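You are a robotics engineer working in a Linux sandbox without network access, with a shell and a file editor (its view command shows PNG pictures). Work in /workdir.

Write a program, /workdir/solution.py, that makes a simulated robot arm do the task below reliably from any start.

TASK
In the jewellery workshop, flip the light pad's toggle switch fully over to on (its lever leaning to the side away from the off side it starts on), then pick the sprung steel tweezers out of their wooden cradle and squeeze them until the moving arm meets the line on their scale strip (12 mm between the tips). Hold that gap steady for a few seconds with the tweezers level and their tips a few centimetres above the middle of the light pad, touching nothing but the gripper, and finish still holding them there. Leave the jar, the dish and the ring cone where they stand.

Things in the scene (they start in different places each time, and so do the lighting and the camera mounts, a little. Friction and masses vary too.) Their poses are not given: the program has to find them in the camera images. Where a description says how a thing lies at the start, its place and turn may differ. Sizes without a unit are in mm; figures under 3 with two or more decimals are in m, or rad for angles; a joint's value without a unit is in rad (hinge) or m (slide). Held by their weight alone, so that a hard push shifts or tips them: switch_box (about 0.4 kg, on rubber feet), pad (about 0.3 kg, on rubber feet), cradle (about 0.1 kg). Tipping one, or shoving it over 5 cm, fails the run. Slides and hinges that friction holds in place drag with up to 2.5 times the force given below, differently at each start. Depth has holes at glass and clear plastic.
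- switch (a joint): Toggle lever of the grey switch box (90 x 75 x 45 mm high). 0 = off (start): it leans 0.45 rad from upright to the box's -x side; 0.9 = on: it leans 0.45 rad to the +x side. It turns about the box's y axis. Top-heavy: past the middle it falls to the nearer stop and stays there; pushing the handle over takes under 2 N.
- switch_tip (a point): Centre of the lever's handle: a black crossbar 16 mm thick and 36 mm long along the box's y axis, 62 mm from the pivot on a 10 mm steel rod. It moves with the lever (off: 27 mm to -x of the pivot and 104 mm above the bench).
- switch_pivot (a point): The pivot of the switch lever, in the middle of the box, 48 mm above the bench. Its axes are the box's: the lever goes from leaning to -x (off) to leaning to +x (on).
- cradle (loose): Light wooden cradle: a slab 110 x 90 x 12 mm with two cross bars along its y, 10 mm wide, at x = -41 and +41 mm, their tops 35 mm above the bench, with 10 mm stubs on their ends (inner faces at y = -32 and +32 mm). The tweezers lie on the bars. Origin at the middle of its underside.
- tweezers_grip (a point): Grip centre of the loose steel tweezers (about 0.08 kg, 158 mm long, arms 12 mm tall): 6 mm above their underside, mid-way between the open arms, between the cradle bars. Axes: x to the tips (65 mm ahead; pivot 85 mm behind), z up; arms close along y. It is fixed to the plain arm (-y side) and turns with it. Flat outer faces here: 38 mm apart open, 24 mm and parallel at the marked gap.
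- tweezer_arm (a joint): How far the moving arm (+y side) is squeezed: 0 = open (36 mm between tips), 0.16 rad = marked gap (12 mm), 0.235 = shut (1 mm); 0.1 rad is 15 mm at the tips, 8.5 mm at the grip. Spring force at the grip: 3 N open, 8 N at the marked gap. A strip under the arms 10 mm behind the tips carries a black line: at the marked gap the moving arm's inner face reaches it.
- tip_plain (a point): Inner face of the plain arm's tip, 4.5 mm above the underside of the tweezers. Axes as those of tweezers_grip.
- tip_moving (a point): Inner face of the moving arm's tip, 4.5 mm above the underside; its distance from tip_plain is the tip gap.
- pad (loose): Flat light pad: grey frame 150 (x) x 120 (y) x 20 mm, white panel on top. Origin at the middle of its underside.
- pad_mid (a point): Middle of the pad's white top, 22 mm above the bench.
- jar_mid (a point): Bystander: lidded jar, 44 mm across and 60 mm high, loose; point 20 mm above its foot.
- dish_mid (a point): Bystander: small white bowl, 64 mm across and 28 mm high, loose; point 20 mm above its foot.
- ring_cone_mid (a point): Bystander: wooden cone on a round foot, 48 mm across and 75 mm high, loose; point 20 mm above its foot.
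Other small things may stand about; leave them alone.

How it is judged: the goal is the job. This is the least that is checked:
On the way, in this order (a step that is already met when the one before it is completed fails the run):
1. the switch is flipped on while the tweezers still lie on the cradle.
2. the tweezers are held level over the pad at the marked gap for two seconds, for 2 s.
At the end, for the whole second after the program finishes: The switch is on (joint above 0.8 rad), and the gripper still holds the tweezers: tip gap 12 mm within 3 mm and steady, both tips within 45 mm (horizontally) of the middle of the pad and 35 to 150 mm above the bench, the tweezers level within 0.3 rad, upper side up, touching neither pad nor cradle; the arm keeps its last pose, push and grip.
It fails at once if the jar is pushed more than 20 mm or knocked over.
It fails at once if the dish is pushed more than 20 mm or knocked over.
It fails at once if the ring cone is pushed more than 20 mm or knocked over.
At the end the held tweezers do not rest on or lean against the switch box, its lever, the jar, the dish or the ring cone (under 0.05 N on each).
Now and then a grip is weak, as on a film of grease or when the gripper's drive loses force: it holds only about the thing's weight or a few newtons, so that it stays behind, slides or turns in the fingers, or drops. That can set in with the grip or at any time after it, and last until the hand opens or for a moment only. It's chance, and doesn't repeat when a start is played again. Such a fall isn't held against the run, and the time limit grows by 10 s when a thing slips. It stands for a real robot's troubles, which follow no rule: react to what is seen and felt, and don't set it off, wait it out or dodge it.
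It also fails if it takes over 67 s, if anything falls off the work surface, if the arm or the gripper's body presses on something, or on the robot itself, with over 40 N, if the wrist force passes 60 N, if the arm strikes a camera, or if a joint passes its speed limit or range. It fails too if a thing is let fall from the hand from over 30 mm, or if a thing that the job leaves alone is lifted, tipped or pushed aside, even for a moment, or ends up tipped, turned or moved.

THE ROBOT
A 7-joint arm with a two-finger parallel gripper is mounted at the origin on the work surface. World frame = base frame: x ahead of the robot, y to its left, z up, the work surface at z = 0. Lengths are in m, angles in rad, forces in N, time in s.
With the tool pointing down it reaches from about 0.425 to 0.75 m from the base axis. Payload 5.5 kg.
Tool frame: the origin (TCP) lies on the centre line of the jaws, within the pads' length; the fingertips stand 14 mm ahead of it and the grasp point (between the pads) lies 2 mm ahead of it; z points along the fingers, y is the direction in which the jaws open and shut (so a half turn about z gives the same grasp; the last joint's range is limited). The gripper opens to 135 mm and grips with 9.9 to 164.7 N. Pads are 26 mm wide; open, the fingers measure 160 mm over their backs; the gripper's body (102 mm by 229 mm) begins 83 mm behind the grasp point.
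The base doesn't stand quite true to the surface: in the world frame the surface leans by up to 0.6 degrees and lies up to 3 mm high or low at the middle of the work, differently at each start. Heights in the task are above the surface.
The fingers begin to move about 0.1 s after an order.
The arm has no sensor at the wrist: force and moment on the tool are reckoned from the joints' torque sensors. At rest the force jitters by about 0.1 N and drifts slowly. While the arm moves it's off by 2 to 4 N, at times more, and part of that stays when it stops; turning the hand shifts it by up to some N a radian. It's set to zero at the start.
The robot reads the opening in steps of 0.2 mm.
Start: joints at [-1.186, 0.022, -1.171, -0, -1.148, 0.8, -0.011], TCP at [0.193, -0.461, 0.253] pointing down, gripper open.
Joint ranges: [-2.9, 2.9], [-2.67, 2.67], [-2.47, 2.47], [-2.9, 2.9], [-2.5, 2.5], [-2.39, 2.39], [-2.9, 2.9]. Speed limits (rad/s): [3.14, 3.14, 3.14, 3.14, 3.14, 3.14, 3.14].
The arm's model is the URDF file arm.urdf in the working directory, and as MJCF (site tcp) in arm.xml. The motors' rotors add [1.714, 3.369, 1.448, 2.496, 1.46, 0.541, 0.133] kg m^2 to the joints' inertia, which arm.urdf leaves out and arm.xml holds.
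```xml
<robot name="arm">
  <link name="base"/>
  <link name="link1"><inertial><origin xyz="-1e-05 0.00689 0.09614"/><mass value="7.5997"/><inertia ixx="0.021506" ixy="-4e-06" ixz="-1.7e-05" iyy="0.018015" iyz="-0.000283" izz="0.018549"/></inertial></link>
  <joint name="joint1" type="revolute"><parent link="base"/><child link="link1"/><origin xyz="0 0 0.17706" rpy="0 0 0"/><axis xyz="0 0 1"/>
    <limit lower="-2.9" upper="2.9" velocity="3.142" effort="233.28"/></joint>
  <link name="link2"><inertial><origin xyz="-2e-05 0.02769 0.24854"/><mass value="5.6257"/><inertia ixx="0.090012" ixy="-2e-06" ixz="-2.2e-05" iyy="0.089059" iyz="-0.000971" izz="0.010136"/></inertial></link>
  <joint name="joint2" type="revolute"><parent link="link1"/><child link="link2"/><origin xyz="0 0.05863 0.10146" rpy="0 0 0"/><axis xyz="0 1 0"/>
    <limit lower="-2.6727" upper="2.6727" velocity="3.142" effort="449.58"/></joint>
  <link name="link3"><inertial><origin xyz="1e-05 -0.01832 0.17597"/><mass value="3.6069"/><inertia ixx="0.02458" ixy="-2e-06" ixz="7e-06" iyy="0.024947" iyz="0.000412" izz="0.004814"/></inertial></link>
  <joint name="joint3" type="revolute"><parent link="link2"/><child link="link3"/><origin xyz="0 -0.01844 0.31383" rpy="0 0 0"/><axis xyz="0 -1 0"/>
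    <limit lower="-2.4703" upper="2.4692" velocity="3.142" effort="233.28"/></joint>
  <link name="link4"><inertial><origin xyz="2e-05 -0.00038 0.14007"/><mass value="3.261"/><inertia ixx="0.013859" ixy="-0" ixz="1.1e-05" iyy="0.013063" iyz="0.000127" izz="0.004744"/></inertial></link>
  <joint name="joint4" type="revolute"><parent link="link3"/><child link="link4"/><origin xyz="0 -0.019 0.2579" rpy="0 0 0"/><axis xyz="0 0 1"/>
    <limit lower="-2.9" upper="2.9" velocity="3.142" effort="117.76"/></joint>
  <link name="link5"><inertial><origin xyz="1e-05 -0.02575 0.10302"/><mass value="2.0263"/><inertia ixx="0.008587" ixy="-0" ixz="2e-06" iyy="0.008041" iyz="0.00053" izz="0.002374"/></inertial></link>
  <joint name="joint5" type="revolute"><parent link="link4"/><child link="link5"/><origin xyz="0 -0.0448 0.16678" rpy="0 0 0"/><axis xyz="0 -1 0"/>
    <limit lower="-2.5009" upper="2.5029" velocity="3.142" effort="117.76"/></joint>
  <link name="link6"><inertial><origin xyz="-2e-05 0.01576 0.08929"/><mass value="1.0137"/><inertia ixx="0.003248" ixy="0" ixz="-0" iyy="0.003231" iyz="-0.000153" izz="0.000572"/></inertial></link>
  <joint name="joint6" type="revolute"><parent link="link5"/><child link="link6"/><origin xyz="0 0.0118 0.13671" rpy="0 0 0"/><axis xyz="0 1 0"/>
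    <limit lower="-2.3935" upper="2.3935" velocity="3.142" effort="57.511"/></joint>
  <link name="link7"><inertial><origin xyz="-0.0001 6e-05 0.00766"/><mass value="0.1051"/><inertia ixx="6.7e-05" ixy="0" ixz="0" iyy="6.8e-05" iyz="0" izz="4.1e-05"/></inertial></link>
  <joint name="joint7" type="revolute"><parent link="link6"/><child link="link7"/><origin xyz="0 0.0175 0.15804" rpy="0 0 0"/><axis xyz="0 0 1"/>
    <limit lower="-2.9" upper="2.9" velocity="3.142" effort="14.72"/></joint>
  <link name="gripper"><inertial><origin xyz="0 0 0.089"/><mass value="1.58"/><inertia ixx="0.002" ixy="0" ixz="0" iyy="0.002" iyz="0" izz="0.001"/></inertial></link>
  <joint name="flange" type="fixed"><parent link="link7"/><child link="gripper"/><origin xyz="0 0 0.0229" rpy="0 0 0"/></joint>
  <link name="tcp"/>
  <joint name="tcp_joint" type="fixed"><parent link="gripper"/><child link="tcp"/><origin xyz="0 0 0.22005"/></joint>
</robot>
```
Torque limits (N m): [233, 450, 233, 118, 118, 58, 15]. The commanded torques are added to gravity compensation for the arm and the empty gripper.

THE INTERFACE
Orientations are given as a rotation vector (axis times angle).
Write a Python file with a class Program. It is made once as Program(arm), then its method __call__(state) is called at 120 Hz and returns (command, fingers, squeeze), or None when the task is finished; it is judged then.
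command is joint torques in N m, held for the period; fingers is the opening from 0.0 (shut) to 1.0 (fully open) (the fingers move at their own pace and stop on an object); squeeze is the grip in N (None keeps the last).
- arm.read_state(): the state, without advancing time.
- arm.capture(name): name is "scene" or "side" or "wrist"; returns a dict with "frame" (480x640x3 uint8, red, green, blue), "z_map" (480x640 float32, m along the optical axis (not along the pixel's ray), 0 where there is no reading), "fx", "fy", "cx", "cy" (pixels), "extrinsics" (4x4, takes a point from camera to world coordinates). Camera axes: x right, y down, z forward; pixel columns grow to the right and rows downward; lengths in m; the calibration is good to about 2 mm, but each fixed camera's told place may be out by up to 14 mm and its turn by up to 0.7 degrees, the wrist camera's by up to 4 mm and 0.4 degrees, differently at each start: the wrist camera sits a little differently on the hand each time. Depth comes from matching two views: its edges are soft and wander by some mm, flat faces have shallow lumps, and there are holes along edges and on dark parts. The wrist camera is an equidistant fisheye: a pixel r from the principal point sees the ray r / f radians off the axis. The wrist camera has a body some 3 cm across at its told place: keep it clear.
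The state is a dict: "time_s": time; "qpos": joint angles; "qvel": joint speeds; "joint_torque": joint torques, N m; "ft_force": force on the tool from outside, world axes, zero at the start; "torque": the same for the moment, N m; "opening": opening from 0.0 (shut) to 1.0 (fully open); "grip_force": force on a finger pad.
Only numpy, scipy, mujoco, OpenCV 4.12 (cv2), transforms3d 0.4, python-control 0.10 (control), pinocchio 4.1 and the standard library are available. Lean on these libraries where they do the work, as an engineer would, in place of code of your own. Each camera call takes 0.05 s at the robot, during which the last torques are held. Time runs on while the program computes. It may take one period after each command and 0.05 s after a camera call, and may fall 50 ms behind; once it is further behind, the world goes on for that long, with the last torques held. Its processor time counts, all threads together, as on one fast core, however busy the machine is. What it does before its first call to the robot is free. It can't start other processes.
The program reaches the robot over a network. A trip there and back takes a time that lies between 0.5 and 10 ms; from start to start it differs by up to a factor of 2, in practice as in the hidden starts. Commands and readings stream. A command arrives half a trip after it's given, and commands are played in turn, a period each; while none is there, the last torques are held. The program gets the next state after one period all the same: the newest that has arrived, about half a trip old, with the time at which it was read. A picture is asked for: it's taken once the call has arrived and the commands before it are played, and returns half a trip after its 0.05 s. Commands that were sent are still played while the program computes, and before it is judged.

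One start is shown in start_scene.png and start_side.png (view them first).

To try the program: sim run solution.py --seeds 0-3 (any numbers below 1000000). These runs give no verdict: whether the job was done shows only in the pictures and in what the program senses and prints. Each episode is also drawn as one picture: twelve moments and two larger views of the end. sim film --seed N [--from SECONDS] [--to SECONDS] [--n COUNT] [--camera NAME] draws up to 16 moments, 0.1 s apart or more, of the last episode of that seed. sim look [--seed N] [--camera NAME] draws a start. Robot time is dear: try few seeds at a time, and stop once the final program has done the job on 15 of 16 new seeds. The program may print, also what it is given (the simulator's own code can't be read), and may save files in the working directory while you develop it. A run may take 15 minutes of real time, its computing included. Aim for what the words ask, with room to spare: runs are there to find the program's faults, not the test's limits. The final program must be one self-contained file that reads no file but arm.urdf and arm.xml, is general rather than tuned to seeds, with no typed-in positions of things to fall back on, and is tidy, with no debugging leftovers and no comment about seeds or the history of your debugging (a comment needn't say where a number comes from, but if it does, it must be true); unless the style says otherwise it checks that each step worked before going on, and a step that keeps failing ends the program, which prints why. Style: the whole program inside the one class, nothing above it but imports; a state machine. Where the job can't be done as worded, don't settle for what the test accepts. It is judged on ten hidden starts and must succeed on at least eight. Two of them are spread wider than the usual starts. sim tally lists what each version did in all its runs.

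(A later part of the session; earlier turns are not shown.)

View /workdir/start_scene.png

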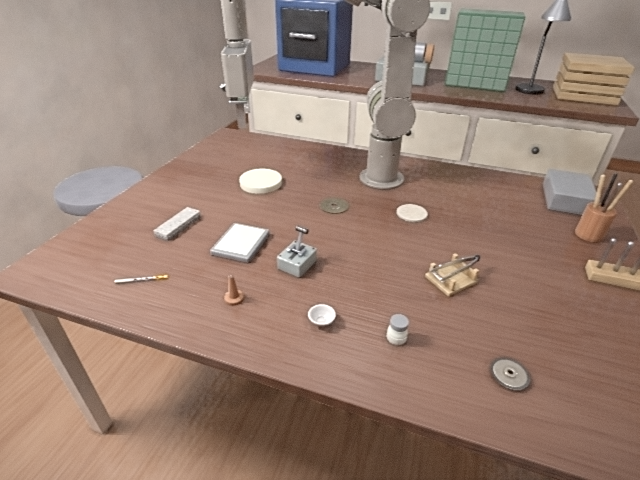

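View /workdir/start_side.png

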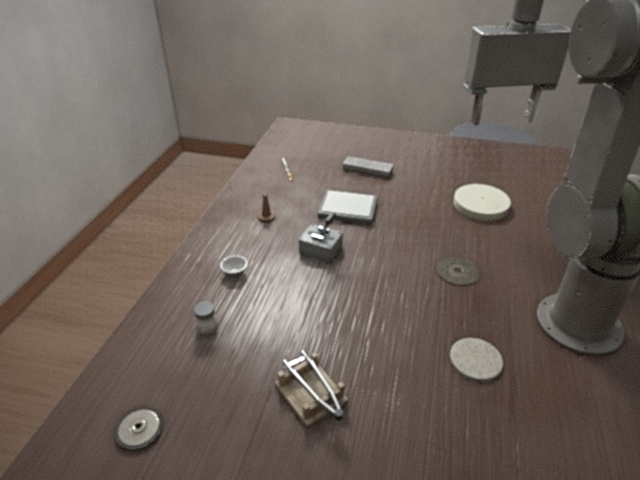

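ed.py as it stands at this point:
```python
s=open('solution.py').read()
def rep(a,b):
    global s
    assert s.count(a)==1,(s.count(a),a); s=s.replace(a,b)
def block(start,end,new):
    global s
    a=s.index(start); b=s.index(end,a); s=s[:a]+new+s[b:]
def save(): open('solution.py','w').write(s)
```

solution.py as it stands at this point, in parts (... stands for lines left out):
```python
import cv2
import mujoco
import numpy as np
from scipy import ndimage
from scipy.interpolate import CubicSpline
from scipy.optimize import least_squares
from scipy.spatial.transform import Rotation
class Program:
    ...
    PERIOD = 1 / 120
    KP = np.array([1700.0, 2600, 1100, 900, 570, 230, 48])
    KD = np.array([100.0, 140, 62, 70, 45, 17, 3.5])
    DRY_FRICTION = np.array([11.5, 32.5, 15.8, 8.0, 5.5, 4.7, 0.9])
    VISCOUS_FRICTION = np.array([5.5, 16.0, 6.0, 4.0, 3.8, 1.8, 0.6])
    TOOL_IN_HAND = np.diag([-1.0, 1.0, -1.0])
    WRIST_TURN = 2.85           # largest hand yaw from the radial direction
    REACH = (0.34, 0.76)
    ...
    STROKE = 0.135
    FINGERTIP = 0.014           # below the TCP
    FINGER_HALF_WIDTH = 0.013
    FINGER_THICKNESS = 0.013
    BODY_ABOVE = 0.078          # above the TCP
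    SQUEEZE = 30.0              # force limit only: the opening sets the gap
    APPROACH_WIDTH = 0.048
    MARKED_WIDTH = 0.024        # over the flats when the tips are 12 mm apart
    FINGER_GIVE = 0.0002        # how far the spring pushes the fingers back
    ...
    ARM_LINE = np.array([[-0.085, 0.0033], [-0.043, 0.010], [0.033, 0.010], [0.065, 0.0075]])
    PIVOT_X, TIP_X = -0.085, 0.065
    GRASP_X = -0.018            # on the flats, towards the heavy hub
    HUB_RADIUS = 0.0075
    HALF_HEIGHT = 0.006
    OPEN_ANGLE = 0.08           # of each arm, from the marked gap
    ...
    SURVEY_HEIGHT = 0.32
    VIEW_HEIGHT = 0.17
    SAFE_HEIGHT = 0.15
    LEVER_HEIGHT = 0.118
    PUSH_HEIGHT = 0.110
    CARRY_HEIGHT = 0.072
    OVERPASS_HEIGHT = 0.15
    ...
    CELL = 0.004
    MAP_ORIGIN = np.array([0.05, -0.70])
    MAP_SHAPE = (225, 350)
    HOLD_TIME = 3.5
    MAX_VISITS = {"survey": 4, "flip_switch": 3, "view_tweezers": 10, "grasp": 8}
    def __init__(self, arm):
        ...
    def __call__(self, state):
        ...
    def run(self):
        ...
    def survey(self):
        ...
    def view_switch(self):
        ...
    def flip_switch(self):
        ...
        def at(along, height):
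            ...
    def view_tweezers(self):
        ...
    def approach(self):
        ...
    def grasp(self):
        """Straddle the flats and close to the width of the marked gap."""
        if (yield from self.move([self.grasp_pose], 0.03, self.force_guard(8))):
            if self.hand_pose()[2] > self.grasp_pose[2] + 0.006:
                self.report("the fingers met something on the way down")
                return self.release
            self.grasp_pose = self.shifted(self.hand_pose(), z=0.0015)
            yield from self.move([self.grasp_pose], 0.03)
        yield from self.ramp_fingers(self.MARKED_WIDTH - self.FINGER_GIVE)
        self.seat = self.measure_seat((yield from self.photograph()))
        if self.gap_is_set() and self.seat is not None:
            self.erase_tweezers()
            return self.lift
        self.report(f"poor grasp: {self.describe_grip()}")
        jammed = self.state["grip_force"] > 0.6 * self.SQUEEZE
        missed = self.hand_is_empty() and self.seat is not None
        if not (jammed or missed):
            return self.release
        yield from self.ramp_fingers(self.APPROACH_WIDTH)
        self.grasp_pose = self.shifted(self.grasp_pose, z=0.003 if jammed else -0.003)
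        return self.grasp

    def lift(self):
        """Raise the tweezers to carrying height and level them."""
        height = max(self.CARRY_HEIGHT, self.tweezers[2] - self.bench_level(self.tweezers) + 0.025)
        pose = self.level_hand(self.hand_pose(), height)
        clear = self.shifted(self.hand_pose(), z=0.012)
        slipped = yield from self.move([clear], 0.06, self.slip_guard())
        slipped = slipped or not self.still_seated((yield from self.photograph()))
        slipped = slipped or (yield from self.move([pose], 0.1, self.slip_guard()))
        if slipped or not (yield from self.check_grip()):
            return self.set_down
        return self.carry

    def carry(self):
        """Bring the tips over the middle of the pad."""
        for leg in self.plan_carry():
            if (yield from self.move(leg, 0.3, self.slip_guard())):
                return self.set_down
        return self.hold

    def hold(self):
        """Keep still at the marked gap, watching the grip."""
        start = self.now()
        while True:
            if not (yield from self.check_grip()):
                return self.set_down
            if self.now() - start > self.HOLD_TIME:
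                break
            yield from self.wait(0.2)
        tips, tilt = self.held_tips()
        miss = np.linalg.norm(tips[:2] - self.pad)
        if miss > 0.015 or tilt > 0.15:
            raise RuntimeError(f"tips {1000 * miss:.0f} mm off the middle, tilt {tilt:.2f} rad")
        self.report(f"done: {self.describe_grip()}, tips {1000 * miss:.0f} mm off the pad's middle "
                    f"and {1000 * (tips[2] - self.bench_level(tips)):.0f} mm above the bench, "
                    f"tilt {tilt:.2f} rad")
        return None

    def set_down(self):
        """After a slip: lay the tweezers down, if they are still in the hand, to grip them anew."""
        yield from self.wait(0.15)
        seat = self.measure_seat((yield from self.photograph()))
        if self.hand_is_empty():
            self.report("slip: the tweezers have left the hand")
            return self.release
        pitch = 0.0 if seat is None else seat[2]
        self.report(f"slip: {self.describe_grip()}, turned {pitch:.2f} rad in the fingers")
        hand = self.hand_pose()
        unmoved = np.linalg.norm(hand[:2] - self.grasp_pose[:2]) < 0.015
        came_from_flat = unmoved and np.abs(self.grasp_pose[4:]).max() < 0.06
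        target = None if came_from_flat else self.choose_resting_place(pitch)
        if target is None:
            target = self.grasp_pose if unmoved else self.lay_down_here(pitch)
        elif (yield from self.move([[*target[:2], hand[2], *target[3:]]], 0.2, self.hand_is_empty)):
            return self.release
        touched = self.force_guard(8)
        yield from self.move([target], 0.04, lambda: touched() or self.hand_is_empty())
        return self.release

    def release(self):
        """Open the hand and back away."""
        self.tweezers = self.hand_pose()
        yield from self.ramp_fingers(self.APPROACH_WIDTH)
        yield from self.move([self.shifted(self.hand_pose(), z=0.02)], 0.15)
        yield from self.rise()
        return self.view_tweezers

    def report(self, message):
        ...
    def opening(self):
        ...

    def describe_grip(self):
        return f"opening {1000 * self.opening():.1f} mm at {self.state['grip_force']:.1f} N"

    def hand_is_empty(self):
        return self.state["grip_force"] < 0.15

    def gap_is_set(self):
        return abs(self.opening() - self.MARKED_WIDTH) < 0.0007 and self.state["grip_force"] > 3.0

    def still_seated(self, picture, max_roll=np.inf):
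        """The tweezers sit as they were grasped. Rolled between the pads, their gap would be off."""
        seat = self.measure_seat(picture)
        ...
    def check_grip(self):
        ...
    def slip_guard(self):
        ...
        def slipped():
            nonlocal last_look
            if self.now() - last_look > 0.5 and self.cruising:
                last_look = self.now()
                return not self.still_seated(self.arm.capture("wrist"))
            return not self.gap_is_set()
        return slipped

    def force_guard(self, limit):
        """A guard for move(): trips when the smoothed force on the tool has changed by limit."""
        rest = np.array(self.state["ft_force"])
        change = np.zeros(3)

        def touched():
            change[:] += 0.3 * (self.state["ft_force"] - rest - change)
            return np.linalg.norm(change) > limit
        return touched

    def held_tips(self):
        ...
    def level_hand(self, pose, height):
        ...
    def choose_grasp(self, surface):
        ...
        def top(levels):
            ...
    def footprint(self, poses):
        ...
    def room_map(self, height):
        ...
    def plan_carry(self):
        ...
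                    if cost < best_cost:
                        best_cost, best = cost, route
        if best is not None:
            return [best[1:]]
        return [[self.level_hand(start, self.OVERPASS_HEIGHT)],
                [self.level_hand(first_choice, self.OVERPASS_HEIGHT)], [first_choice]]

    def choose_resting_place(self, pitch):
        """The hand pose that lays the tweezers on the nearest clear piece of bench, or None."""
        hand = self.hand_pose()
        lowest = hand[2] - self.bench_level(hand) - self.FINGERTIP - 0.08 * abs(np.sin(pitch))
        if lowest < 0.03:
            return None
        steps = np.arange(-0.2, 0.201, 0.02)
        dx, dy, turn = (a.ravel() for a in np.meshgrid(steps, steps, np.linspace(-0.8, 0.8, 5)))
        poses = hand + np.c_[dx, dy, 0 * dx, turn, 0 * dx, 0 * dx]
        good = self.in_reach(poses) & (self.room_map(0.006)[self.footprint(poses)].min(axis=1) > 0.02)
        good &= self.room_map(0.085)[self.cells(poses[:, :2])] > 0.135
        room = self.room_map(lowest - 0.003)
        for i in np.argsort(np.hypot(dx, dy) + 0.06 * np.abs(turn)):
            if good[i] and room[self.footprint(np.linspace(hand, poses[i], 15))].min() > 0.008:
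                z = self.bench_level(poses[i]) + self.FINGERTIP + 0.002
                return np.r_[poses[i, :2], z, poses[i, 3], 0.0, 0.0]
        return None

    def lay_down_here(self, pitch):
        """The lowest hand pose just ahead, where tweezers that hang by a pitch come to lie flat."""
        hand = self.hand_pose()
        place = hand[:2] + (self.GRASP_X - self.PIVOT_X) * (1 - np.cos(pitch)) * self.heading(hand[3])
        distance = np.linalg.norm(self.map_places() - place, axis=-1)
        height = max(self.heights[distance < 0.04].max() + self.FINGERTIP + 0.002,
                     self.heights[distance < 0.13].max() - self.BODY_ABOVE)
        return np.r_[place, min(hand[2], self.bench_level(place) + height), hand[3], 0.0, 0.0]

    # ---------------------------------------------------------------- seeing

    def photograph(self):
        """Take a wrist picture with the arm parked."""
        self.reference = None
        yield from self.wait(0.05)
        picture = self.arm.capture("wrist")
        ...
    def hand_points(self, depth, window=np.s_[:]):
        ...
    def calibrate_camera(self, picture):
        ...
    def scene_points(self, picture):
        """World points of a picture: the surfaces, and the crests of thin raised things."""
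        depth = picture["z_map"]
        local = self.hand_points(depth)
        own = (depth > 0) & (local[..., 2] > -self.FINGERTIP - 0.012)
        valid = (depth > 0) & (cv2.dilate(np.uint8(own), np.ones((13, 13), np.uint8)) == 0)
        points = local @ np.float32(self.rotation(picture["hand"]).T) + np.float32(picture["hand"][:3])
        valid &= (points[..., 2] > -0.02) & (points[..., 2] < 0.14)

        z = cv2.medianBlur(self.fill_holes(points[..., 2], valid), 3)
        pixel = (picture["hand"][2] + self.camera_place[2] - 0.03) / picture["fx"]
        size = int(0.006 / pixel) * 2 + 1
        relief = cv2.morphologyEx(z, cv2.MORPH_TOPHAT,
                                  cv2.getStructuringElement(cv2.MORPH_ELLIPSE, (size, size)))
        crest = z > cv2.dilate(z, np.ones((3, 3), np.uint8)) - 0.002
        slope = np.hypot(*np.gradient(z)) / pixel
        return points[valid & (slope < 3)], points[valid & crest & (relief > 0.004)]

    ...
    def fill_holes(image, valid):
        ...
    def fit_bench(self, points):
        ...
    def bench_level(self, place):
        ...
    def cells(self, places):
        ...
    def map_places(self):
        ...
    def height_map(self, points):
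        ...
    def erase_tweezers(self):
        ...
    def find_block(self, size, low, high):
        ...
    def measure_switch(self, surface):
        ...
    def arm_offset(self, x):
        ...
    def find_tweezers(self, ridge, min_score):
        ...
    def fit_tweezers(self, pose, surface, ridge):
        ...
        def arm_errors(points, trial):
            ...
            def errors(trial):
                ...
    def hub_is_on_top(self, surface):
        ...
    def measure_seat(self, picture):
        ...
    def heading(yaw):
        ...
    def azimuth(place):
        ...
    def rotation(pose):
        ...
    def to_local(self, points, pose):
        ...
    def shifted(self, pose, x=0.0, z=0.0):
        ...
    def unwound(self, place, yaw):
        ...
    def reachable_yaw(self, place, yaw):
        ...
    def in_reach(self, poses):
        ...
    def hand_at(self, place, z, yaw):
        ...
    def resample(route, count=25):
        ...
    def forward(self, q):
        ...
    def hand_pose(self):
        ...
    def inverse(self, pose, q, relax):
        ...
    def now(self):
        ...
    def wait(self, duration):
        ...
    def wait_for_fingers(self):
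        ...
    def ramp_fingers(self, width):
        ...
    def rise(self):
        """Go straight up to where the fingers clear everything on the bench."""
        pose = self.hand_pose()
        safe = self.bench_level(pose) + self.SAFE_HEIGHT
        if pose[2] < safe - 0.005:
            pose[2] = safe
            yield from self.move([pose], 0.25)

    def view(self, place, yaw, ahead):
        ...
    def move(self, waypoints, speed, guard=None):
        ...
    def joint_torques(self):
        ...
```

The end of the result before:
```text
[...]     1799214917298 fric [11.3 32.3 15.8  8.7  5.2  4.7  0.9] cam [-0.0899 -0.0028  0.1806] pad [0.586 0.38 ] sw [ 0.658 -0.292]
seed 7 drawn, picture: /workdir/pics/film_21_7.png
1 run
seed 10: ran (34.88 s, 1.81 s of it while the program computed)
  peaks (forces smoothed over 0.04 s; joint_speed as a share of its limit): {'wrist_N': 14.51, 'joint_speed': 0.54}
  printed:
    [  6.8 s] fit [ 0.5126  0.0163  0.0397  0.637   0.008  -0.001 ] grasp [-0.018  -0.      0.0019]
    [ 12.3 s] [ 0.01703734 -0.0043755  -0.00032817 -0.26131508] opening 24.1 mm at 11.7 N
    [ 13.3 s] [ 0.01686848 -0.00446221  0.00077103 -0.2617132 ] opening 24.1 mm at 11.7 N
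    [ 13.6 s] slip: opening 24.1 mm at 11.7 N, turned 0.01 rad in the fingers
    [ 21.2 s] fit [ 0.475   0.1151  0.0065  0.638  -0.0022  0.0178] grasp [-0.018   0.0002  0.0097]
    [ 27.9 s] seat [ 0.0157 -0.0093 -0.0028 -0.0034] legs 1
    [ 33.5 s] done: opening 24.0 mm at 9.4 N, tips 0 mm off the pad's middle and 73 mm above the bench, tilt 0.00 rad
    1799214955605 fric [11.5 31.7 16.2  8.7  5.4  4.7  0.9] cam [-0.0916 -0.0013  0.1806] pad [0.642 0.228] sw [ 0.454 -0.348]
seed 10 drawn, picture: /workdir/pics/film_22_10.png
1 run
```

```bash
cd /workdir; python - <<'E'
from ed import *
block("    def set_down(self)","    def release",'''    def set_down(self):
        """After a slip: lay the tweezers down, if they are still in the hand, to grip them anew."""
        yield from self.wait(0.15)
        yield from self.update_seat()
        if self.hand_is_empty():
            self.report("the tweezers have left the hand")
            return self.release
        self.report(f"bad grip: {self.describe_grip()}, tweezers pitched {self.seat[2]:.2f} rad "
                    f"and rolled {self.seat[3]:.2f} rad in the fingers")
        unmoved = np.linalg.norm(self.hand_pose()[:2] - self.grasp_pose[:2]) < 0.015
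        came_from_flat = unmoved and np.abs(self.grasp_pose[4:]).max() < 0.06
        place = None if came_from_flat else self.choose_resting_place()
        if place is not None:
            yield from self.move([place], 0.2, self.slip_guard(self.hand_is_empty))
            yield from self.update_seat()
        if not self.hand_is_empty():
            way_down = [self.grasp_pose] if unmoved and place is None else self.plan_lay_down()
            touched = self.force_guard(8)
            yield from self.move(way_down, 0.04, lambda: touched() or self.hand_is_empty())
        return self.release

''')
block("    def gap_is_set","    def force_guard",'''    def gap_is_lost(self):
        return abs(self.opening() - self.MARKED_WIDTH) > 0.0007 or self.state["grip_force"] < 3.0

    def update_seat(self):
        seat = self.measure_seat((yield from self.photograph()))
        if seat is not None:
            self.seat = seat

    def still_seated(self, picture, max_roll=np.inf):
        """The tweezers have not moved in the hand. Rolled between the pads, their gap is off."""
        seat = self.measure_seat(picture)
        return seat is not None and abs(seat[3]) < max_roll \\
            and np.all(np.abs(seat - self.seat)[:3] < [0.006, 0.003, 0.08])

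    def check_grip(self, max_roll):
        picture = yield from self.photograph()
        return not self.gap_is_lost() and self.still_seated(picture, max_roll)

    def slip_guard(self, feels_wrong):
        """A guard for move(): feels the grip every period and looks at it now and then."""
        last_look = self.now()

        def slipped():
            nonlocal last_look
            if self.now() - last_look > 0.5 and self.cruising:
                last_look = self.now()
                return not self.still_seated(self.arm.capture("wrist"))
            return feels_wrong()
        return slipped

''')
block("        slipped = yield from self.move([clear]","    def carry",'''        for waypoint, speed, max_roll in ((clear, 0.06, np.inf), (pose, 0.1, 0.055)):
            slipped = yield from self.move([waypoint], speed, self.gap_is_lost)
            if slipped or not (yield from self.check_grip(max_roll)):
                return self.set_down
        return self.carry

''')
rep("self.move(leg, 0.3, self.slip_guard())","self.move(leg, 0.3, self.slip_guard(self.gap_is_lost))")
rep("if not (yield from self.check_grip()):","if not (yield from self.check_grip(max_roll=0.09)):")
rep("if self.gap_is_set() and self.seat is not None:","if not self.gap_is_lost() and self.seat is not None:")
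rep('''    def choose_resting_place(self, pitch):
        """The hand pose that lays the tweezers on the nearest clear piece of bench, or None."""''','''    def choose_resting_place(self):
        """The hand pose, at its present height, over the nearest clear piece of bench, or None."""''')
rep("0.08 * abs(np.sin(pitch))","0.08 * abs(np.sin(self.seat[2]))")
rep('''                z = self.bench_level(poses[i]) + self.FINGERTIP + 0.002
                return np.r_[poses[i, :2], z, poses[i, 3], 0.0, 0.0]
''','''                return poses[i]
''')
block("    def lay_down_here","    # ---------------------------------------------------------------- seeing",'''    def plan_lay_down(self):
        """The way down, on an arc about the hub if it hangs, that leaves the tweezers lying here."""
        hand = self.hand_pose()
        ahead = (self.GRASP_X - self.PIVOT_X) * (1 - np.cos(self.seat[2])) * self.heading(hand[3])
        place = hand[:2] + ahead
        distance = np.linalg.norm(self.map_places() - place, axis=-1)
        height = max(self.heights[distance < 0.035].max() + self.FINGERTIP,
                     self.heights[distance < 0.13].max() - self.BODY_ABOVE)
        end = np.r_[place, min(hand[2], self.bench_level(place) + height), hand[3], 0.0, 0.0]
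        return [hand + (end - hand) * [1 - (1 - s) ** 2, 1 - (1 - s) ** 2, s, s, s, s]
                for s in np.linspace(0.1, 1, 10)]

''')
save()
E
sed -n 1,520p solution.py; awk 'length>100' solution.py
```

```text
import cv2
import mujoco
import numpy as np
from scipy import ndimage
from scipy.interpolate import CubicSpline
from scipy.optimize import least_squares
from scipy.spatial.transform import Rotation


class Program:
    """Flips the switch, picks up the tweezers and holds them over the pad at the marked gap.

    A state machine: each state is a generator that yields once per control period and returns
    the next state.

        survey -> view_switch <-> flip_switch
                  view_switch -> view_tweezers -> approach -> grasp -> lift -> carry -> hold -> done
        after a slip: set_down -> release -> view_tweezers (-> survey if they are not in sight)

    A pose is (x, y, z, yaw, pitch, roll). The hand's pose is that of its TCP, with x pointing
    away from the wrist camera and z up the fingers; the tweezers' pose is that of their grip
    centre, with x to the tips and z up. The two line up in a grasp. Units: m, rad, N, s.
    """

    # Arm
    PERIOD = 1 / 120
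    KP = np.array([1700.0, 2600, 1100, 900, 570, 230, 48])
    KD = np.array([100.0, 140, 62, 70, 45, 17, 3.5])
    DRY_FRICTION = np.array([11.5, 32.5, 15.8, 8.0, 5.5, 4.7, 0.9])
    VISCOUS_FRICTION = np.array([5.5, 16.0, 6.0, 4.0, 3.8, 1.8, 0.6])
    TOOL_IN_HAND = np.diag([-1.0, 1.0, -1.0])
    WRIST_TURN = 2.85           # largest hand yaw from the radial direction
    REACH = (0.34, 0.76)

    # Gripper
    STROKE = 0.135
    FINGERTIP = 0.014           # below the TCP
    FINGER_HALF_WIDTH = 0.013
    FINGER_THICKNESS = 0.013
    BODY_ABOVE = 0.078          # above the TCP
    SQUEEZE = 30.0              # force limit only: the opening sets the gap
    APPROACH_WIDTH = 0.048
    MARKED_WIDTH = 0.024        # over the flats when the tips are 12 mm apart
    FINGER_GIVE = 0.0002        # how far the spring pushes the fingers back

    # Tweezers: centre line of one arm at the marked gap, from the pivot to the tip
    ARM_LINE = np.array([[-0.085, 0.0033], [-0.043, 0.010], [0.033, 0.010], [0.065, 0.0075]])
    PIVOT_X, TIP_X = -0.085, 0.065
    GRASP_X = -0.018            # on the flats, towards the heavy hub
    HUB_RADIUS = 0.0075
    HALF_HEIGHT = 0.006
    OPEN_ANGLE = 0.08           # of each arm, from the marked gap

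    # Heights above the bench
    SURVEY_HEIGHT = 0.32
    VIEW_HEIGHT = 0.17
    SAFE_HEIGHT = 0.15
    LEVER_HEIGHT = 0.118
    PUSH_HEIGHT = 0.110
    CARRY_HEIGHT = 0.072
    OVERPASS_HEIGHT = 0.15

    # Height map of the bench
    CELL = 0.004
    MAP_ORIGIN = np.array([0.05, -0.70])
    MAP_SHAPE = (225, 350)

    HOLD_TIME = 3.5
    MAX_VISITS = {"survey": 4, "flip_switch": 3, "view_tweezers": 10, "grasp": 8}

    def __init__(self, arm):
        cv2.setNumThreads(1)
        self.model = mujoco.MjModel.from_xml_path("arm.xml")
        self.data = mujoco.MjData(self.model)
        self.arm = arm
        self.state = arm.read_state()
        self.posture = np.array(self.state["qpos"])

        self.reference = None               # joint position, speed, acceleration; None: parked
        self.friction = self.DRY_FRICTION.copy()
        self.integral = np.zeros(7)
        self.last_speed = np.zeros(7)
        self.cruising = False
        self.width = self.STROKE

        self.rays = self.camera_place = None    # of the wrist camera, in the hand frame
        self.bench = np.zeros(3)            # z = a x + b y + c
        self.heights = None
        self.pad = self.pad_yaw = self.switch = self.on_direction = self.tweezers = None
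        self.grasp_pose = self.seat = None
        self.machine = self.run()

    def __call__(self, state):
        self.state = state
        try:
            next(self.machine)
        except StopIteration:
            return None
        return self.joint_torques(), self.width / self.STROKE, self.SQUEEZE

    # ---------------------------------------------------------------- states

    def run(self):
        visits = {}
        step = self.survey
        while step is not None:
            name = step.__name__
            visits[name] = visits.get(name, 0) + 1
            if visits[name] > self.MAX_VISITS.get(name, np.inf):
                self.report(f"giving up: step '{name}' keeps failing")
                return
            try:
                step = yield from step()
            except RuntimeError as reason:
                self.report(f"giving up in step '{name}': {reason}")
                return

    def survey(self):
        """Map the bench from above and find the pad, the switch and the tweezers."""
        self.width = 0.0
        yield from self.rise()
        side = 1 if self.hand_pose()[1] > 0 else -1
        views = []
        for azimuth in side * np.array([0.55, 0.0, -0.55]):
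            place = 0.59 * self.heading(azimuth)
            yield from self.move([[*place, self.SURVEY_HEIGHT, azimuth, 0, 0]], 0.5)
            picture = yield from self.photograph()
            if self.heights is None and not views:
                self.calibrate_camera(picture)
            views.append(self.scene_points(picture))
        points = np.vstack([surface for surface, _ in views])
        self.fit_bench(points)
        self.heights = self.height_map(points)
        self.pad, self.pad_yaw = self.find_block((0.150, 0.120), 0.014, 0.029)
        self.switch, _ = self.find_block((0.090, 0.075), 0.037, 0.062)
        self.tweezers = self.find_tweezers(np.vstack([ridge for _, ridge in views]), 0.5)
        missing = [name for name in ("pad", "switch", "tweezers") if getattr(self, name) is None]
        if missing:
            self.report("survey did not find: " + ", ".join(missing))
            return self.survey
        return self.view_switch

    def view_switch(self):
        """Measure the box and see which way its lever leans."""
        yield from self.view(self.switch, self.azimuth(self.switch), 0.05)
        surface, _ = self.scene_points((yield from self.photograph()))
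        found = self.measure_switch(surface)
        if found is None:
            self.report("the switch is not where the survey put it")
            return self.survey
        self.switch, lean, axis = found
        sweep = np.linalg.norm(self.map_places() - self.switch, axis=-1) < 0.04
        self.heights[sweep] = self.LEVER_HEIGHT
        if self.on_direction is None:
            self.on_direction = -axis
        if lean @ self.on_direction < 0.020:
            return self.flip_switch
        self.report(f"switch is on: handle {1000 * lean @ self.on_direction:.0f} mm past the pivot")
        return self.view_tweezers

    def flip_switch(self):
        """Push the handle well past the middle with the side of the shut fingers."""
        yaw = self.azimuth(self.on_direction)
        if self.on_direction @ self.switch < 0:
            yaw += np.pi
        z = self.bench_level(self.switch)

        def at(along, height):
            return self.hand_at(self.switch + along * self.on_direction, z + height, yaw)

        self.width = 0.0
        yield from self.move([at(-0.062, self.SAFE_HEIGHT)], 0.3)
        yield from self.wait_for_fingers()
        blocked = yield from self.move([at(-0.062, self.PUSH_HEIGHT)], 0.12, self.force_guard(12))
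        if not blocked:
            blocked = yield from self.move([at(0.0, self.PUSH_HEIGHT)], 0.08, self.force_guard(12))
        if blocked:
            self.report("met too much force at the switch")
        yield from self.rise()
        return self.view_switch

    def view_tweezers(self):
        """Measure the tweezers from close by."""
        expected = self.tweezers
        yield from self.view(expected[:2], expected[3], 0.04)
        surface, ridge = self.scene_points((yield from self.photograph()))
        rough = self.find_tweezers(ridge, 0.6)
        if rough is None:
            self.report("the tweezers are not in sight")
            return self.survey
        self.tweezers = self.fit_tweezers(rough, surface, ridge)
        if self.tweezers is None:
            self.report("the tweezers do not show both arms and the hub")
            self.tweezers = rough
            return self.view_tweezers
        if np.linalg.norm(self.tweezers[:2] - expected[:2]) > 0.05:
            return self.view_tweezers
        if not self.hub_is_on_top(surface):
            self.report("the tweezers seem to lie upside down")
            return self.view_tweezers
        self.grasp_pose = self.choose_grasp(surface)
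        return self.approach

    def approach(self):
        """Come down until the fingertips are just above the tweezers."""
        self.width = self.APPROACH_WIDTH
        near = self.shifted(self.grasp_pose, z=0.022)
        above = near.copy()
        above[2] = max(near[2], self.bench_level(above) + self.SAFE_HEIGHT)
        yield from self.move([above], 0.3)
        yield from self.wait_for_fingers()
        if (yield from self.move([near], 0.2, self.force_guard(15))):
            self.report("the hand met something on the way down")
            return self.release
        return self.grasp

    def grasp(self):
        """Straddle the flats and close to the width of the marked gap."""
        if (yield from self.move([self.grasp_pose], 0.03, self.force_guard(8))):
            if self.hand_pose()[2] > self.grasp_pose[2] + 0.006:
                self.report("the fingers met something on the way down")
                return self.release
            self.grasp_pose = self.shifted(self.hand_pose(), z=0.0015)
            yield from self.move([self.grasp_pose], 0.03)
        yield from self.ramp_fingers(self.MARKED_WIDTH - self.FINGER_GIVE)
        self.seat = self.measure_seat((yield from self.photograph()))
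        if not self.gap_is_lost() and self.seat is not None:
            self.erase_tweezers()
            return self.lift
        self.report(f"poor grasp: {self.describe_grip()}")
        jammed = self.state["grip_force"] > 0.6 * self.SQUEEZE
        missed = self.hand_is_empty() and self.seat is not None
        if not (jammed or missed):
            return self.release
        yield from self.ramp_fingers(self.APPROACH_WIDTH)
        self.grasp_pose = self.shifted(self.grasp_pose, z=0.003 if jammed else -0.003)
        return self.grasp

    def lift(self):
        """Raise the tweezers to carrying height and level them."""
        height = max(self.CARRY_HEIGHT, self.tweezers[2] - self.bench_level(self.tweezers) + 0.025)
        pose = self.level_hand(self.hand_pose(), height)
        clear = self.shifted(self.hand_pose(), z=0.012)
        for waypoint, speed, max_roll in ((clear, 0.06, np.inf), (pose, 0.1, 0.055)):
            slipped = yield from self.move([waypoint], speed, self.gap_is_lost)
            if slipped or not (yield from self.check_grip(max_roll)):
                return self.set_down
        return self.carry

    def carry(self):
        """Bring the tips over the middle of the pad."""
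        for leg in self.plan_carry():
            if (yield from self.move(leg, 0.3, self.slip_guard(self.gap_is_lost))):
                return self.set_down
        return self.hold

    def hold(self):
        """Keep still at the marked gap, watching the grip."""
        start = self.now()
        while True:
            if not (yield from self.check_grip(max_roll=0.09)):
                return self.set_down
            if self.now() - start > self.HOLD_TIME:
                break
            yield from self.wait(0.2)
        tips, tilt = self.held_tips()
        miss = np.linalg.norm(tips[:2] - self.pad)
        if miss > 0.015 or tilt > 0.15:
            raise RuntimeError(f"tips {1000 * miss:.0f} mm off the middle, tilt {tilt:.2f} rad")
        self.report(f"done: {self.describe_grip()}, tips {1000 * miss:.0f} mm off the pad's middle "
                    f"and {1000 * (tips[2] - self.bench_level(tips)):.0f} mm above the bench, "
                    f"tilt {tilt:.2f} rad")
        return None

    def set_down(self):
        """After a slip: lay the tweezers down, if they are still in the hand, to grip them anew."""
        yield from self.wait(0.15)
        yield from self.update_seat()
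        if self.hand_is_empty():
            self.report("the tweezers have left the hand")
            return self.release
        self.report(f"bad grip: {self.describe_grip()}, tweezers pitched {self.seat[2]:.2f} rad "
                    f"and rolled {self.seat[3]:.2f} rad in the fingers")
        unmoved = np.linalg.norm(self.hand_pose()[:2] - self.grasp_pose[:2]) < 0.015
        came_from_flat = unmoved and np.abs(self.grasp_pose[4:]).max() < 0.06
        place = None if came_from_flat else self.choose_resting_place()
        if place is not None:
            yield from self.move([place], 0.2, self.slip_guard(self.hand_is_empty))
            yield from self.update_seat()
        if not self.hand_is_empty():
            way_down = [self.grasp_pose] if unmoved and place is None else self.plan_lay_down()
            touched = self.force_guard(8)
            yield from self.move(way_down, 0.04, lambda: touched() or self.hand_is_empty())
        return self.release

    def release(self):
        """Open the hand and back away."""
        self.tweezers = self.hand_pose()
        yield from self.ramp_fingers(self.APPROACH_WIDTH)
        yield from self.move([self.shifted(self.hand_pose(), z=0.02)], 0.15)
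        yield from self.rise()
        return self.view_tweezers

    def report(self, message):
        print(f"[{self.now():5.1f} s] {message}")

    # ---------------------------------------------------------------- watching the grip

    def opening(self):
        return self.state["opening"] * self.STROKE

    def describe_grip(self):
        return f"opening {1000 * self.opening():.1f} mm at {self.state['grip_force']:.1f} N"

    def hand_is_empty(self):
        return self.state["grip_force"] < 0.15

    def gap_is_lost(self):
        return abs(self.opening() - self.MARKED_WIDTH) > 0.0007 or self.state["grip_force"] < 3.0

    def update_seat(self):
        seat = self.measure_seat((yield from self.photograph()))
        if seat is not None:
            self.seat = seat

    def still_seated(self, picture, max_roll=np.inf):
        """The tweezers have not moved in the hand. Rolled between the pads, their gap is off."""
        seat = self.measure_seat(picture)
        return seat is not None and abs(seat[3]) < max_roll \
            and np.all(np.abs(seat - self.seat)[:3] < [0.006, 0.003, 0.08])

    def check_grip(self, max_roll):
        picture = yield from self.photograph()
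        return not self.gap_is_lost() and self.still_seated(picture, max_roll)

    def slip_guard(self, feels_wrong):
        """A guard for move(): feels the grip every period and looks at it now and then."""
        last_look = self.now()

        def slipped():
            nonlocal last_look
            if self.now() - last_look > 0.5 and self.cruising:
                last_look = self.now()
                return not self.still_seated(self.arm.capture("wrist"))
            return feels_wrong()
        return slipped

    def force_guard(self, limit):
        """A guard for move(): trips when the smoothed force on the tool has changed by limit."""
        rest = np.array(self.state["ft_force"])
        change = np.zeros(3)

        def touched():
            change[:] += 0.3 * (self.state["ft_force"] - rest - change)
            return np.linalg.norm(change) > limit
        return touched

    def held_tips(self):
        """Place of the point between the tips, and the tilt of the tweezers."""
        hand = self.hand_pose()
        x, z, pitch = self.seat[:3]
        turn = self.rotation(hand) @ Rotation.from_euler("y", pitch).as_matrix()
        tips = self.shifted(hand, x=x, z=z)[:3] + turn[:, 0] * self.TIP_X
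        return tips, np.arccos(min(turn[2, 2], 1.0))

    # ---------------------------------------------------------------- planning

    def level_hand(self, pose, height):
        """The hand pose at the same place and yaw that holds the tweezers level at a height."""
        x, z, pitch = self.seat[:3]
        z_hand = self.bench_level(pose) + height - z * np.cos(pitch) - x * np.sin(pitch)
        return np.array([pose[0], pose[1], z_hand, pose[3], -pitch, 0.0])

    def choose_grasp(self, surface):
        """A deep grasp near the tweezers' balance point that leaves the hand room."""
        pose = self.tweezers.copy()
        if np.hypot(pose[4], pose[5]) < 0.06:
            pose[4:] = 0.0
        pose[3] = self.reachable_yaw(pose, pose[3])
        x, y, _ = self.to_local(surface, self.tweezers).T
        others = surface[(np.abs(np.abs(y) - self.arm_offset(x)) > 0.005) & (np.hypot(x, y) < 0.2)]

        def top(levels):
            """Highest of some levels, less the depth noise."""
            return np.partition(levels, -8)[-8] - 0.0015 if len(levels) >= 8 else -np.inf

        options = []
        for unroll in pose[5] * np.array([0.0, 0.25, 0.5]):
            turned = pose - [0, 0, 0, 0, 0, unroll]
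            x, y, z = self.to_local(others, turned).T
            outer = (np.abs(y) > self.APPROACH_WIDTH / 2) \
                & (np.abs(y) < self.APPROACH_WIDTH / 2 + self.FINGER_THICKNESS + 0.002)
            inner = np.abs(y) <= self.APPROACH_WIDTH / 2
            for along in np.arange(-0.027, 0.010, 0.003):
                swept = np.abs(x - along) < self.FINGER_HALF_WIDTH + 0.004
                body = (np.abs(x - along) < 0.056) & (np.abs(y) < 0.120)
                tips = max(-0.012, top(z[swept & outer]),
                           min(top(z[swept & inner]) + 0.002, 0.001 - self.HALF_HEIGHT),
                           top(z[body]) + 0.005 - self.BODY_ABOVE - self.FINGERTIP)
                overlap = self.HALF_HEIGHT - self.arm_offset(along) * abs(unroll) - tips
                if overlap > 0.0035:
                    cost = 0.15 * abs(along - self.GRASP_X) + 0.03 * abs(unroll) - overlap
                    options.append((cost, self.shifted(turned, x=along, z=tips + self.FINGERTIP)))
        if not options:
            raise RuntimeError("there is no room for the hand around the tweezers")
        return min(options, key=lambda option: option[0])[1]

    def footprint(self, poses):
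        """Bench places under the tweezers and the fingers, for hand poses (x, y, z, yaw, ...)."""
        spine = np.arange(-0.085, 0.086, 0.01)
        outline = np.r_[spine + 0.012j, spine - 0.012j, -0.01 + 0.03j, 0.01 + 0.03j,
                        -0.01 - 0.03j, 0.01 - 0.03j]
        places = poses[..., :1] + 1j * poses[..., 1:2] + outline * np.exp(1j * poses[..., 3:4])
        return self.cells(np.stack([places.real, places.imag], axis=-1))

    def room_map(self, height):
        """Distance from each cell to the nearest thing taller than height."""
        return ndimage.distance_transform_edt(self.heights < height) * self.CELL

    def plan_carry(self):
        """Legs of a low route to the pad that keeps clear of things, or else of one over them."""
        start = self.hand_pose()
        room = self.room_map(self.CARRY_HEIGHT - 0.019)
        crowding = np.exp(-self.room_map(0.027) / 0.025) + 4 * np.exp(-room / 0.02) \
            + np.exp(-self.room_map(0.085) / 0.08)
        tip_reach = self.TIP_X + self.seat[0]

        # Square to an edge of the pad, dropped tweezers land where they are easy to pick up.
        goals = []
        for step in range(24):
            yaw = self.unwound(self.pad, self.pad_yaw + step * np.pi / 12)
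            place = self.pad - tip_reach * self.heading(yaw)
            goal = self.level_hand([*place, 0, yaw], self.CARRY_HEIGHT)
            cells = self.footprint(goal)
            if self.in_reach(goal) and room[cells].min() > 0.012:
                cost = crowding[cells].max() + 0.2 * abs(yaw - start[3]) + 0.4 * (step % 6 > 0)
                goals.append((cost, goal))
        if not goals:
            raise RuntimeError("there is no room for the tweezers over the pad")
        goals.sort(key=lambda entry: entry[0])
        first_choice = goals[0][1]

        margin = min(0.02, room[self.footprint(start)].min() - self.CELL,
                     room[self.footprint(first_choice)].min() - self.CELL)
        s = np.linspace(0, 1, 31)[:, None]
        bows = [np.sin(np.pi * s), np.sin(np.pi * s) ** 0.5]
        best_cost, best = np.inf, None
        for goal_cost, goal in goals[:3]:
            chord = goal[:2] - start[:2]
            sideways = np.r_[-chord[1], chord[0], 0, 0, 0, 0] / max(np.linalg.norm(chord), 1e-6)
            for offset in np.linspace(-0.24, 0.24, 17):
                for bow in bows:
                    route = start + s * (goal - start) + offset * bow * sideways
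                    route = self.resample(route)
                    cells = self.footprint(route)
                    if room[cells].min() < max(margin, 0.008) or not self.in_reach(route).all():
                        continue
                    length = np.linalg.norm(np.diff(route[:, :2], axis=0), axis=1).sum()
                    cost = length * (1 + crowding[cells].max(axis=1).mean()) + 0.5 * goal_cost
                    if cost < best_cost:
                        best_cost, best = cost, route
        if best is not None:
            return [best[1:]]
        return [[self.level_hand(start, self.OVERPASS_HEIGHT)],
                [self.level_hand(first_choice, self.OVERPASS_HEIGHT)], [first_choice]]

    def choose_resting_place(self):
        """The hand pose, at its present height, over the nearest clear piece of bench, or None."""
        hand = self.hand_pose()
        lowest = hand[2] - self.bench_level(hand) - self.FINGERTIP - 0.08 * abs(np.sin(self.seat[2]))
        if lowest < 0.03:
            return None
        steps = np.arange(-0.2, 0.201, 0.02)
        dx, dy, turn = (a.ravel() for a in np.meshgrid(steps, steps, np.linspace(-0.8, 0.8, 5)))
        poses = hand + np.c_[dx, dy, 0 * dx, turn, 0 * dx, 0 * dx]
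        good = self.in_reach(poses) & (self.room_map(0.006)[self.footprint(poses)].min(axis=1) > 0.02)
        good &= self.room_map(0.085)[self.cells(poses[:, :2])] > 0.135
        room = self.room_map(lowest - 0.003)
        for i in np.argsort(np.hypot(dx, dy) + 0.06 * np.abs(turn)):
            if good[i] and room[self.footprint(np.linspace(hand, poses[i], 15))].min() > 0.008:
                return poses[i]
        return None

    def plan_lay_down(self):
        """The way down, on an arc about the hub if it hangs, that leaves the tweezers lying here."""
        hand = self.hand_pose()
        ahead = (self.GRASP_X - self.PIVOT_X) * (1 - np.cos(self.seat[2])) * self.heading(hand[3])
        place = hand[:2] + ahead
        distance = np.linalg.norm(self.map_places() - place, axis=-1)
        height = max(self.heights[distance < 0.035].max() + self.FINGERTIP,
                     self.heights[distance < 0.13].max() - self.BODY_ABOVE)
        end = np.r_[place, min(hand[2], self.bench_level(place) + height), hand[3], 0.0, 0.0]
        return [hand + (end - hand) * [1 - (1 - s) ** 2, 1 - (1 - s) ** 2, s, s, s, s]
                for s in np.linspace(0.1, 1, 10)]

    # ---------------------------------------------------------------- seeing

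    def photograph(self):
        """Take a wrist picture with the arm parked."""
        self.reference = None
        yield from self.wait(0.05)
        picture = self.arm.capture("wrist")
        picture["hand"] = self.hand_pose()
        if self.rays is None:
            rows, columns = np.indices(picture["z_map"].shape)
            x = (columns - picture["cx"]) / picture["fx"]
            y = (rows - picture["cy"]) / picture["fy"]
            angle = np.maximum(np.hypot(x, y), 1e-9)
            stretch = np.tan(angle) / angle
            camera = np.asarray(picture["extrinsics"])
            self.camera_place = self.to_local(camera[:3, 3], picture["hand"])
            to_hand = self.rotation(picture["hand"]).T @ camera[:3, :3]
            rays = np.dstack([x * stretch, y * stretch, np.ones_like(x)]) @ to_hand.T
            self.rays = rays.astype(np.float32)
        yield
        return picture

    def hand_points(self, depth, window=np.s_[:]):
        """Hand-frame points of a depth image, or of a window of it."""
        return self.rays[window] * depth[window][..., None] + np.float32(self.camera_place)
        lowest = hand[2] - self.bench_level(hand) - self.FINGERTIP - 0.08 * abs(np.sin(self.seat[2]))
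        good = self.in_reach(poses) & (self.room_map(0.006)[self.footprint(poses)].min(axis=1) > 0.02)
        """The way down, on an arc about the hub if it hangs, that leaves the tweezers lying here."""
        points = local @ np.float32(self.rotation(picture["hand"]).T) + np.float32(picture["hand"][:3])
        nearest = ndimage.distance_transform_edt(~valid, return_distances=False, return_indices=True)
            kernel = np.float32((inner / inner.sum() + corners / corners.sum()) / 2 - rim / rim.sum())
        surface = surface[np.linalg.norm(surface - self.shifted(pose, x=self.PIVOT_X)[:3], axis=1) < 0.04]
            arms = ridge[(x > -0.072) & (x < 0.028) & (np.abs(across) < band) & (np.abs(up) < 2 * band)]
            hub = (np.hypot(x - self.PIVOT_X, y) < 0.009 + band) & (np.abs(z - 0.008) < 0.002 + band)
        """(x, z, pitch, roll) of the tweezers in the hand, from the arms behind the fingers, or None."""
        crest = (relief > 0.005) & (depth > 0) & (far < cv2.erode(far, np.ones((1, 7), np.uint8)) + 0.0015)
        votes = np.array([np.bincount(np.clip(row, -16, 16) + 16, minlength=33)[1:-1] for row in levels])
        return self.data.site_xpos[0].copy(), self.data.site_xmat[0].reshape(3, 3) @ self.TOOL_IN_HAND
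        yield from self.move([self.hand_at(spot, self.bench_level(spot) + self.VIEW_HEIGHT, yaw)], 0.5)
        """PID tracking with inertia and friction fed forward. Parked, joint friction holds the arm."""
```

```bash
cd /workdir; python - <<'E'
from ed import *
rep('''        visits = {}
        step = self.survey''','''        step = self.survey''')
rep('''            visits[name] = visits.get(name, 0) + 1
            if visits[name] >''','''            self.visits[name] = self.visits.get(name, 0) + 1
            if self.visits[name] >''')
rep("        self.machine = self.run()","        self.visits = {}\n        self.machine = self.run()")
rep("        views = []\n","        radius = self.SURVEY_RADII[(self.visits[\"survey\"] - 1) % len(self.SURVEY_RADII)]\n        views = []\n")
rep("place = 0.59 * self","place = radius * self")
rep("    HOLD_TIME = 3.5\n","    SURVEY_RADII = (0.59, 0.66, 0.52)   # a repeated survey looks from somewhere else\n    HOLD_TIME = 3.5\n")
rep("            pose[2] = safe\n","            pose[2], pose[4:] = safe, 0.0\n")
rep('"""Go straight up to where the fingers clear everything on the bench."""','"""Go straight up, ending upright, to where the fingers clear the lever."""')
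rep("        lowest = hand[2] - self.bench_level(hand) - self.FINGERTIP - 0.08 * abs(np.sin(self.seat[2]))\n","        droop = 0.08 * abs(np.sin(self.seat[2]))\n        lowest = hand[2] - self.bench_level(hand) - self.FINGERTIP - droop\n")
rep("        good = self.in_reach(poses) & (self.room_map(0.006)[self.footprint(poses)].min(axis=1) > 0.02)\n","        good = self.in_reach(poses)\n        good &= self.room_map(0.006)[self.footprint(poses)].min(axis=1) > 0.02\n")
rep("The way down, on an arc about the hub if it hangs, that leaves the tweezers lying here.","The way down that lays the tweezers here, on an arc about the hub if it hangs.")
rep('''        points = local @ np.float32(self.rotation(picture["hand"]).T) + np.float32(picture["hand"][:3])''','''        hand = picture["hand"]
        points = np.float32(local @ self.rotation(hand).T + hand[:3])''')
rep('(picture["hand"][2] + self.camera_place[2]','(hand[2] + self.camera_place[2]')
rep("distance_transform_edt(~valid, return_distances=False, return_indices=True)","distance_transform_edt(~valid, return_distances=False,\n                                                 return_indices=True)")
rep('''            kernel = np.float32((inner / inner.sum() + corners / corners.sum()) / 2 - rim / rim.sum())
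            score = cv2.filter2D(top, -1, kernel,''','''            kernel = (inner / inner.sum() + corners / corners.sum()) / 2 - rim / rim.sum()
            score = cv2.filter2D(top, -1, np.float32(kernel),''')
rep("        surface = surface[np.linalg.norm(surface - self.shifted(pose, x=self.PIVOT_X)[:3], axis=1) < 0.04]","        pivot = self.shifted(pose, x=self.PIVOT_X)[:3]\n        surface = surface[np.linalg.norm(surface - pivot, axis=1) < 0.04]")
rep("(np.abs(across) < band) & (np.abs(up) < 2 * band)]","(np.abs(across) < band)\n                         & (np.abs(up) < 2 * band)]")
rep("0.009 + band) & (np.abs(z - 0.008)","0.009 + band) \\\n                & (np.abs(z - 0.008)")
rep("of the tweezers in the hand, from the arms behind the fingers, or None.","of the tweezers in the hand, from their rear half, or None.")
rep("(depth > 0) & (far < cv2.erode","(depth > 0) \\\n            & (far < cv2.erode")
rep("minlength=33)[1:-1] for row in levels])","minlength=33)[1:-1]\n                          for row in levels])")
rep("        return self.data.site_xpos[0].copy(), self.data.site_xmat[0].reshape(3, 3) @ self.TOOL_IN_HAND","        tcp = self.data.site(\"tcp\")\n        return tcp.xpos.copy(), tcp.xmat.reshape(3, 3) @ self.TOOL_IN_HAND")
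rep("        yield from self.move([self.hand_at(spot, self.bench_level(spot) + self.VIEW_HEIGHT, yaw)], 0.5)","        pose = self.hand_at(spot, self.bench_level(spot) + self.VIEW_HEIGHT, yaw)\n        yield from self.move([pose], 0.5)")
rep("PID tracking with inertia and friction fed forward. Parked, joint friction holds the arm.","PID with inertia and friction fed forward. Parked, joint friction holds the arm.")
save()
E
awk 'length>100' solution.py
cat > fuzz.py <<'E'
import numpy as np,collections,time
from solution import Program
q0=np.array([-1.186,0.022,-1.171,0,-1.148,0.8,-0.011])
class A:
    def read_state(s): return dict(qpos=q0.copy(),time_s=0)
rng=np.random.default_rng(0); C=collections.Counter(); Q=[]; TT=[]
for it in range(250):
    p=Program(A())
    def go(w,speed=.3):
        g=p.move(w,speed); next(g); L=g.gi_frame.f_locals; p.state['qpos']=L['joints'][-1]; Q.extend(L['joints']); return L['duration']
    while True:
        P=np.c_[rng.uniform(.36,.72,3),rng.uniform(-.45,.45,3)]; B=np.c_[rng.uniform(.68,.85,3),rng.uniform(-.35,.35,3)]; X=np.r_[P,B]
        D=np.linalg.norm(X[:,None]-X,axis=-1)+np.eye(6); r=np.hypot(*P.T)
        if D[:3,:3].min()>.145 and D.min()>.11 and r.min()>.40 and r.max()<.78: break
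    Y=rng.uniform(-1.2,1.2,3); G=p.map_places(); H=np.zeros(p.MAP_SHAPE)
    def rect(c,y,a,b,h):
        z=((G-c)@[1,1j])*np.exp(-1j*y); H[(abs(z.real)<a/2)&(abs(z.imag)<b/2)]=h
    rect(P[0],Y[0],.15,.12,.022);rect(P[1],Y[1],.09,.075,.047);rect(P[2],Y[2],.11,.09,.04)
    H[np.linalg.norm(G-P[1],axis=-1)<.04]=.118
    for b,rad,h in zip(B,(.022,.032,.015),(.06,.028,.075)): H[np.linalg.norm(G-b,axis=-1)<rad]=h
    p.heights=H; p.pad,p.pad_yaw=P[0],Y[0]; p.seat=np.array([.017,0,0,0]); st='survey'
    try:
        for a in (-.55,0,.55): go([[*(rng.choice(p.SURVEY_RADII)*p.heading(a)),.32,a,0,0]])
        def view(c,y,ah):
            sp=c+ah*p.heading(y); rr=np.linalg.norm(sp); go([p.hand_at(sp*np.clip(rr,*p.REACH)/rr,.17,y)])
        st='sw'; view(P[1],p.azimuth(P[1]),.05); d=p.heading(Y[1]); y=Y[1]+np.pi*(d@P[1]<0)
        for al,z in ((-.062,.15),(-.062,.11),(0,.11),(0,.15)): go([p.hand_at(P[1]+al*d,z,y)])
        st='tw'; view(P[2],Y[2],.04)
        for z in (.15,.043,.072): go([p.hand_at(P[2]-.018*p.heading(Y[2]),z,Y[2])])
        st='carry'; t=time.time(); legs=p.plan_carry(); TT.append([time.time()-t,sum(go(l) for l in legs)]); C[f'legs{len(legs)}']+=1
        C['rest' if p.choose_resting_place() is not None else 'norest']+=1
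    except RuntimeError as e: C[st+str(e)[:25]]+=1; print(st,e,P.round(2).tolist())
Q=np.array(Q); print(C,Q.min(0).round(2),Q.max(0).round(2),np.max(TT,0),np.mean(TT,0))
E
python fuzz.py
```

```text
Counter({'rest': 250, 'legs1': 244, 'legs3': 6}) [-1.19 -0.45 -1.92 -0.   -1.33  0.37 -2.75] [ 0.96  0.86 -0.44  0.   -0.62  1.29  2.36] [0.02509999 6.58753497] [0.01458195 2.50676471]
```

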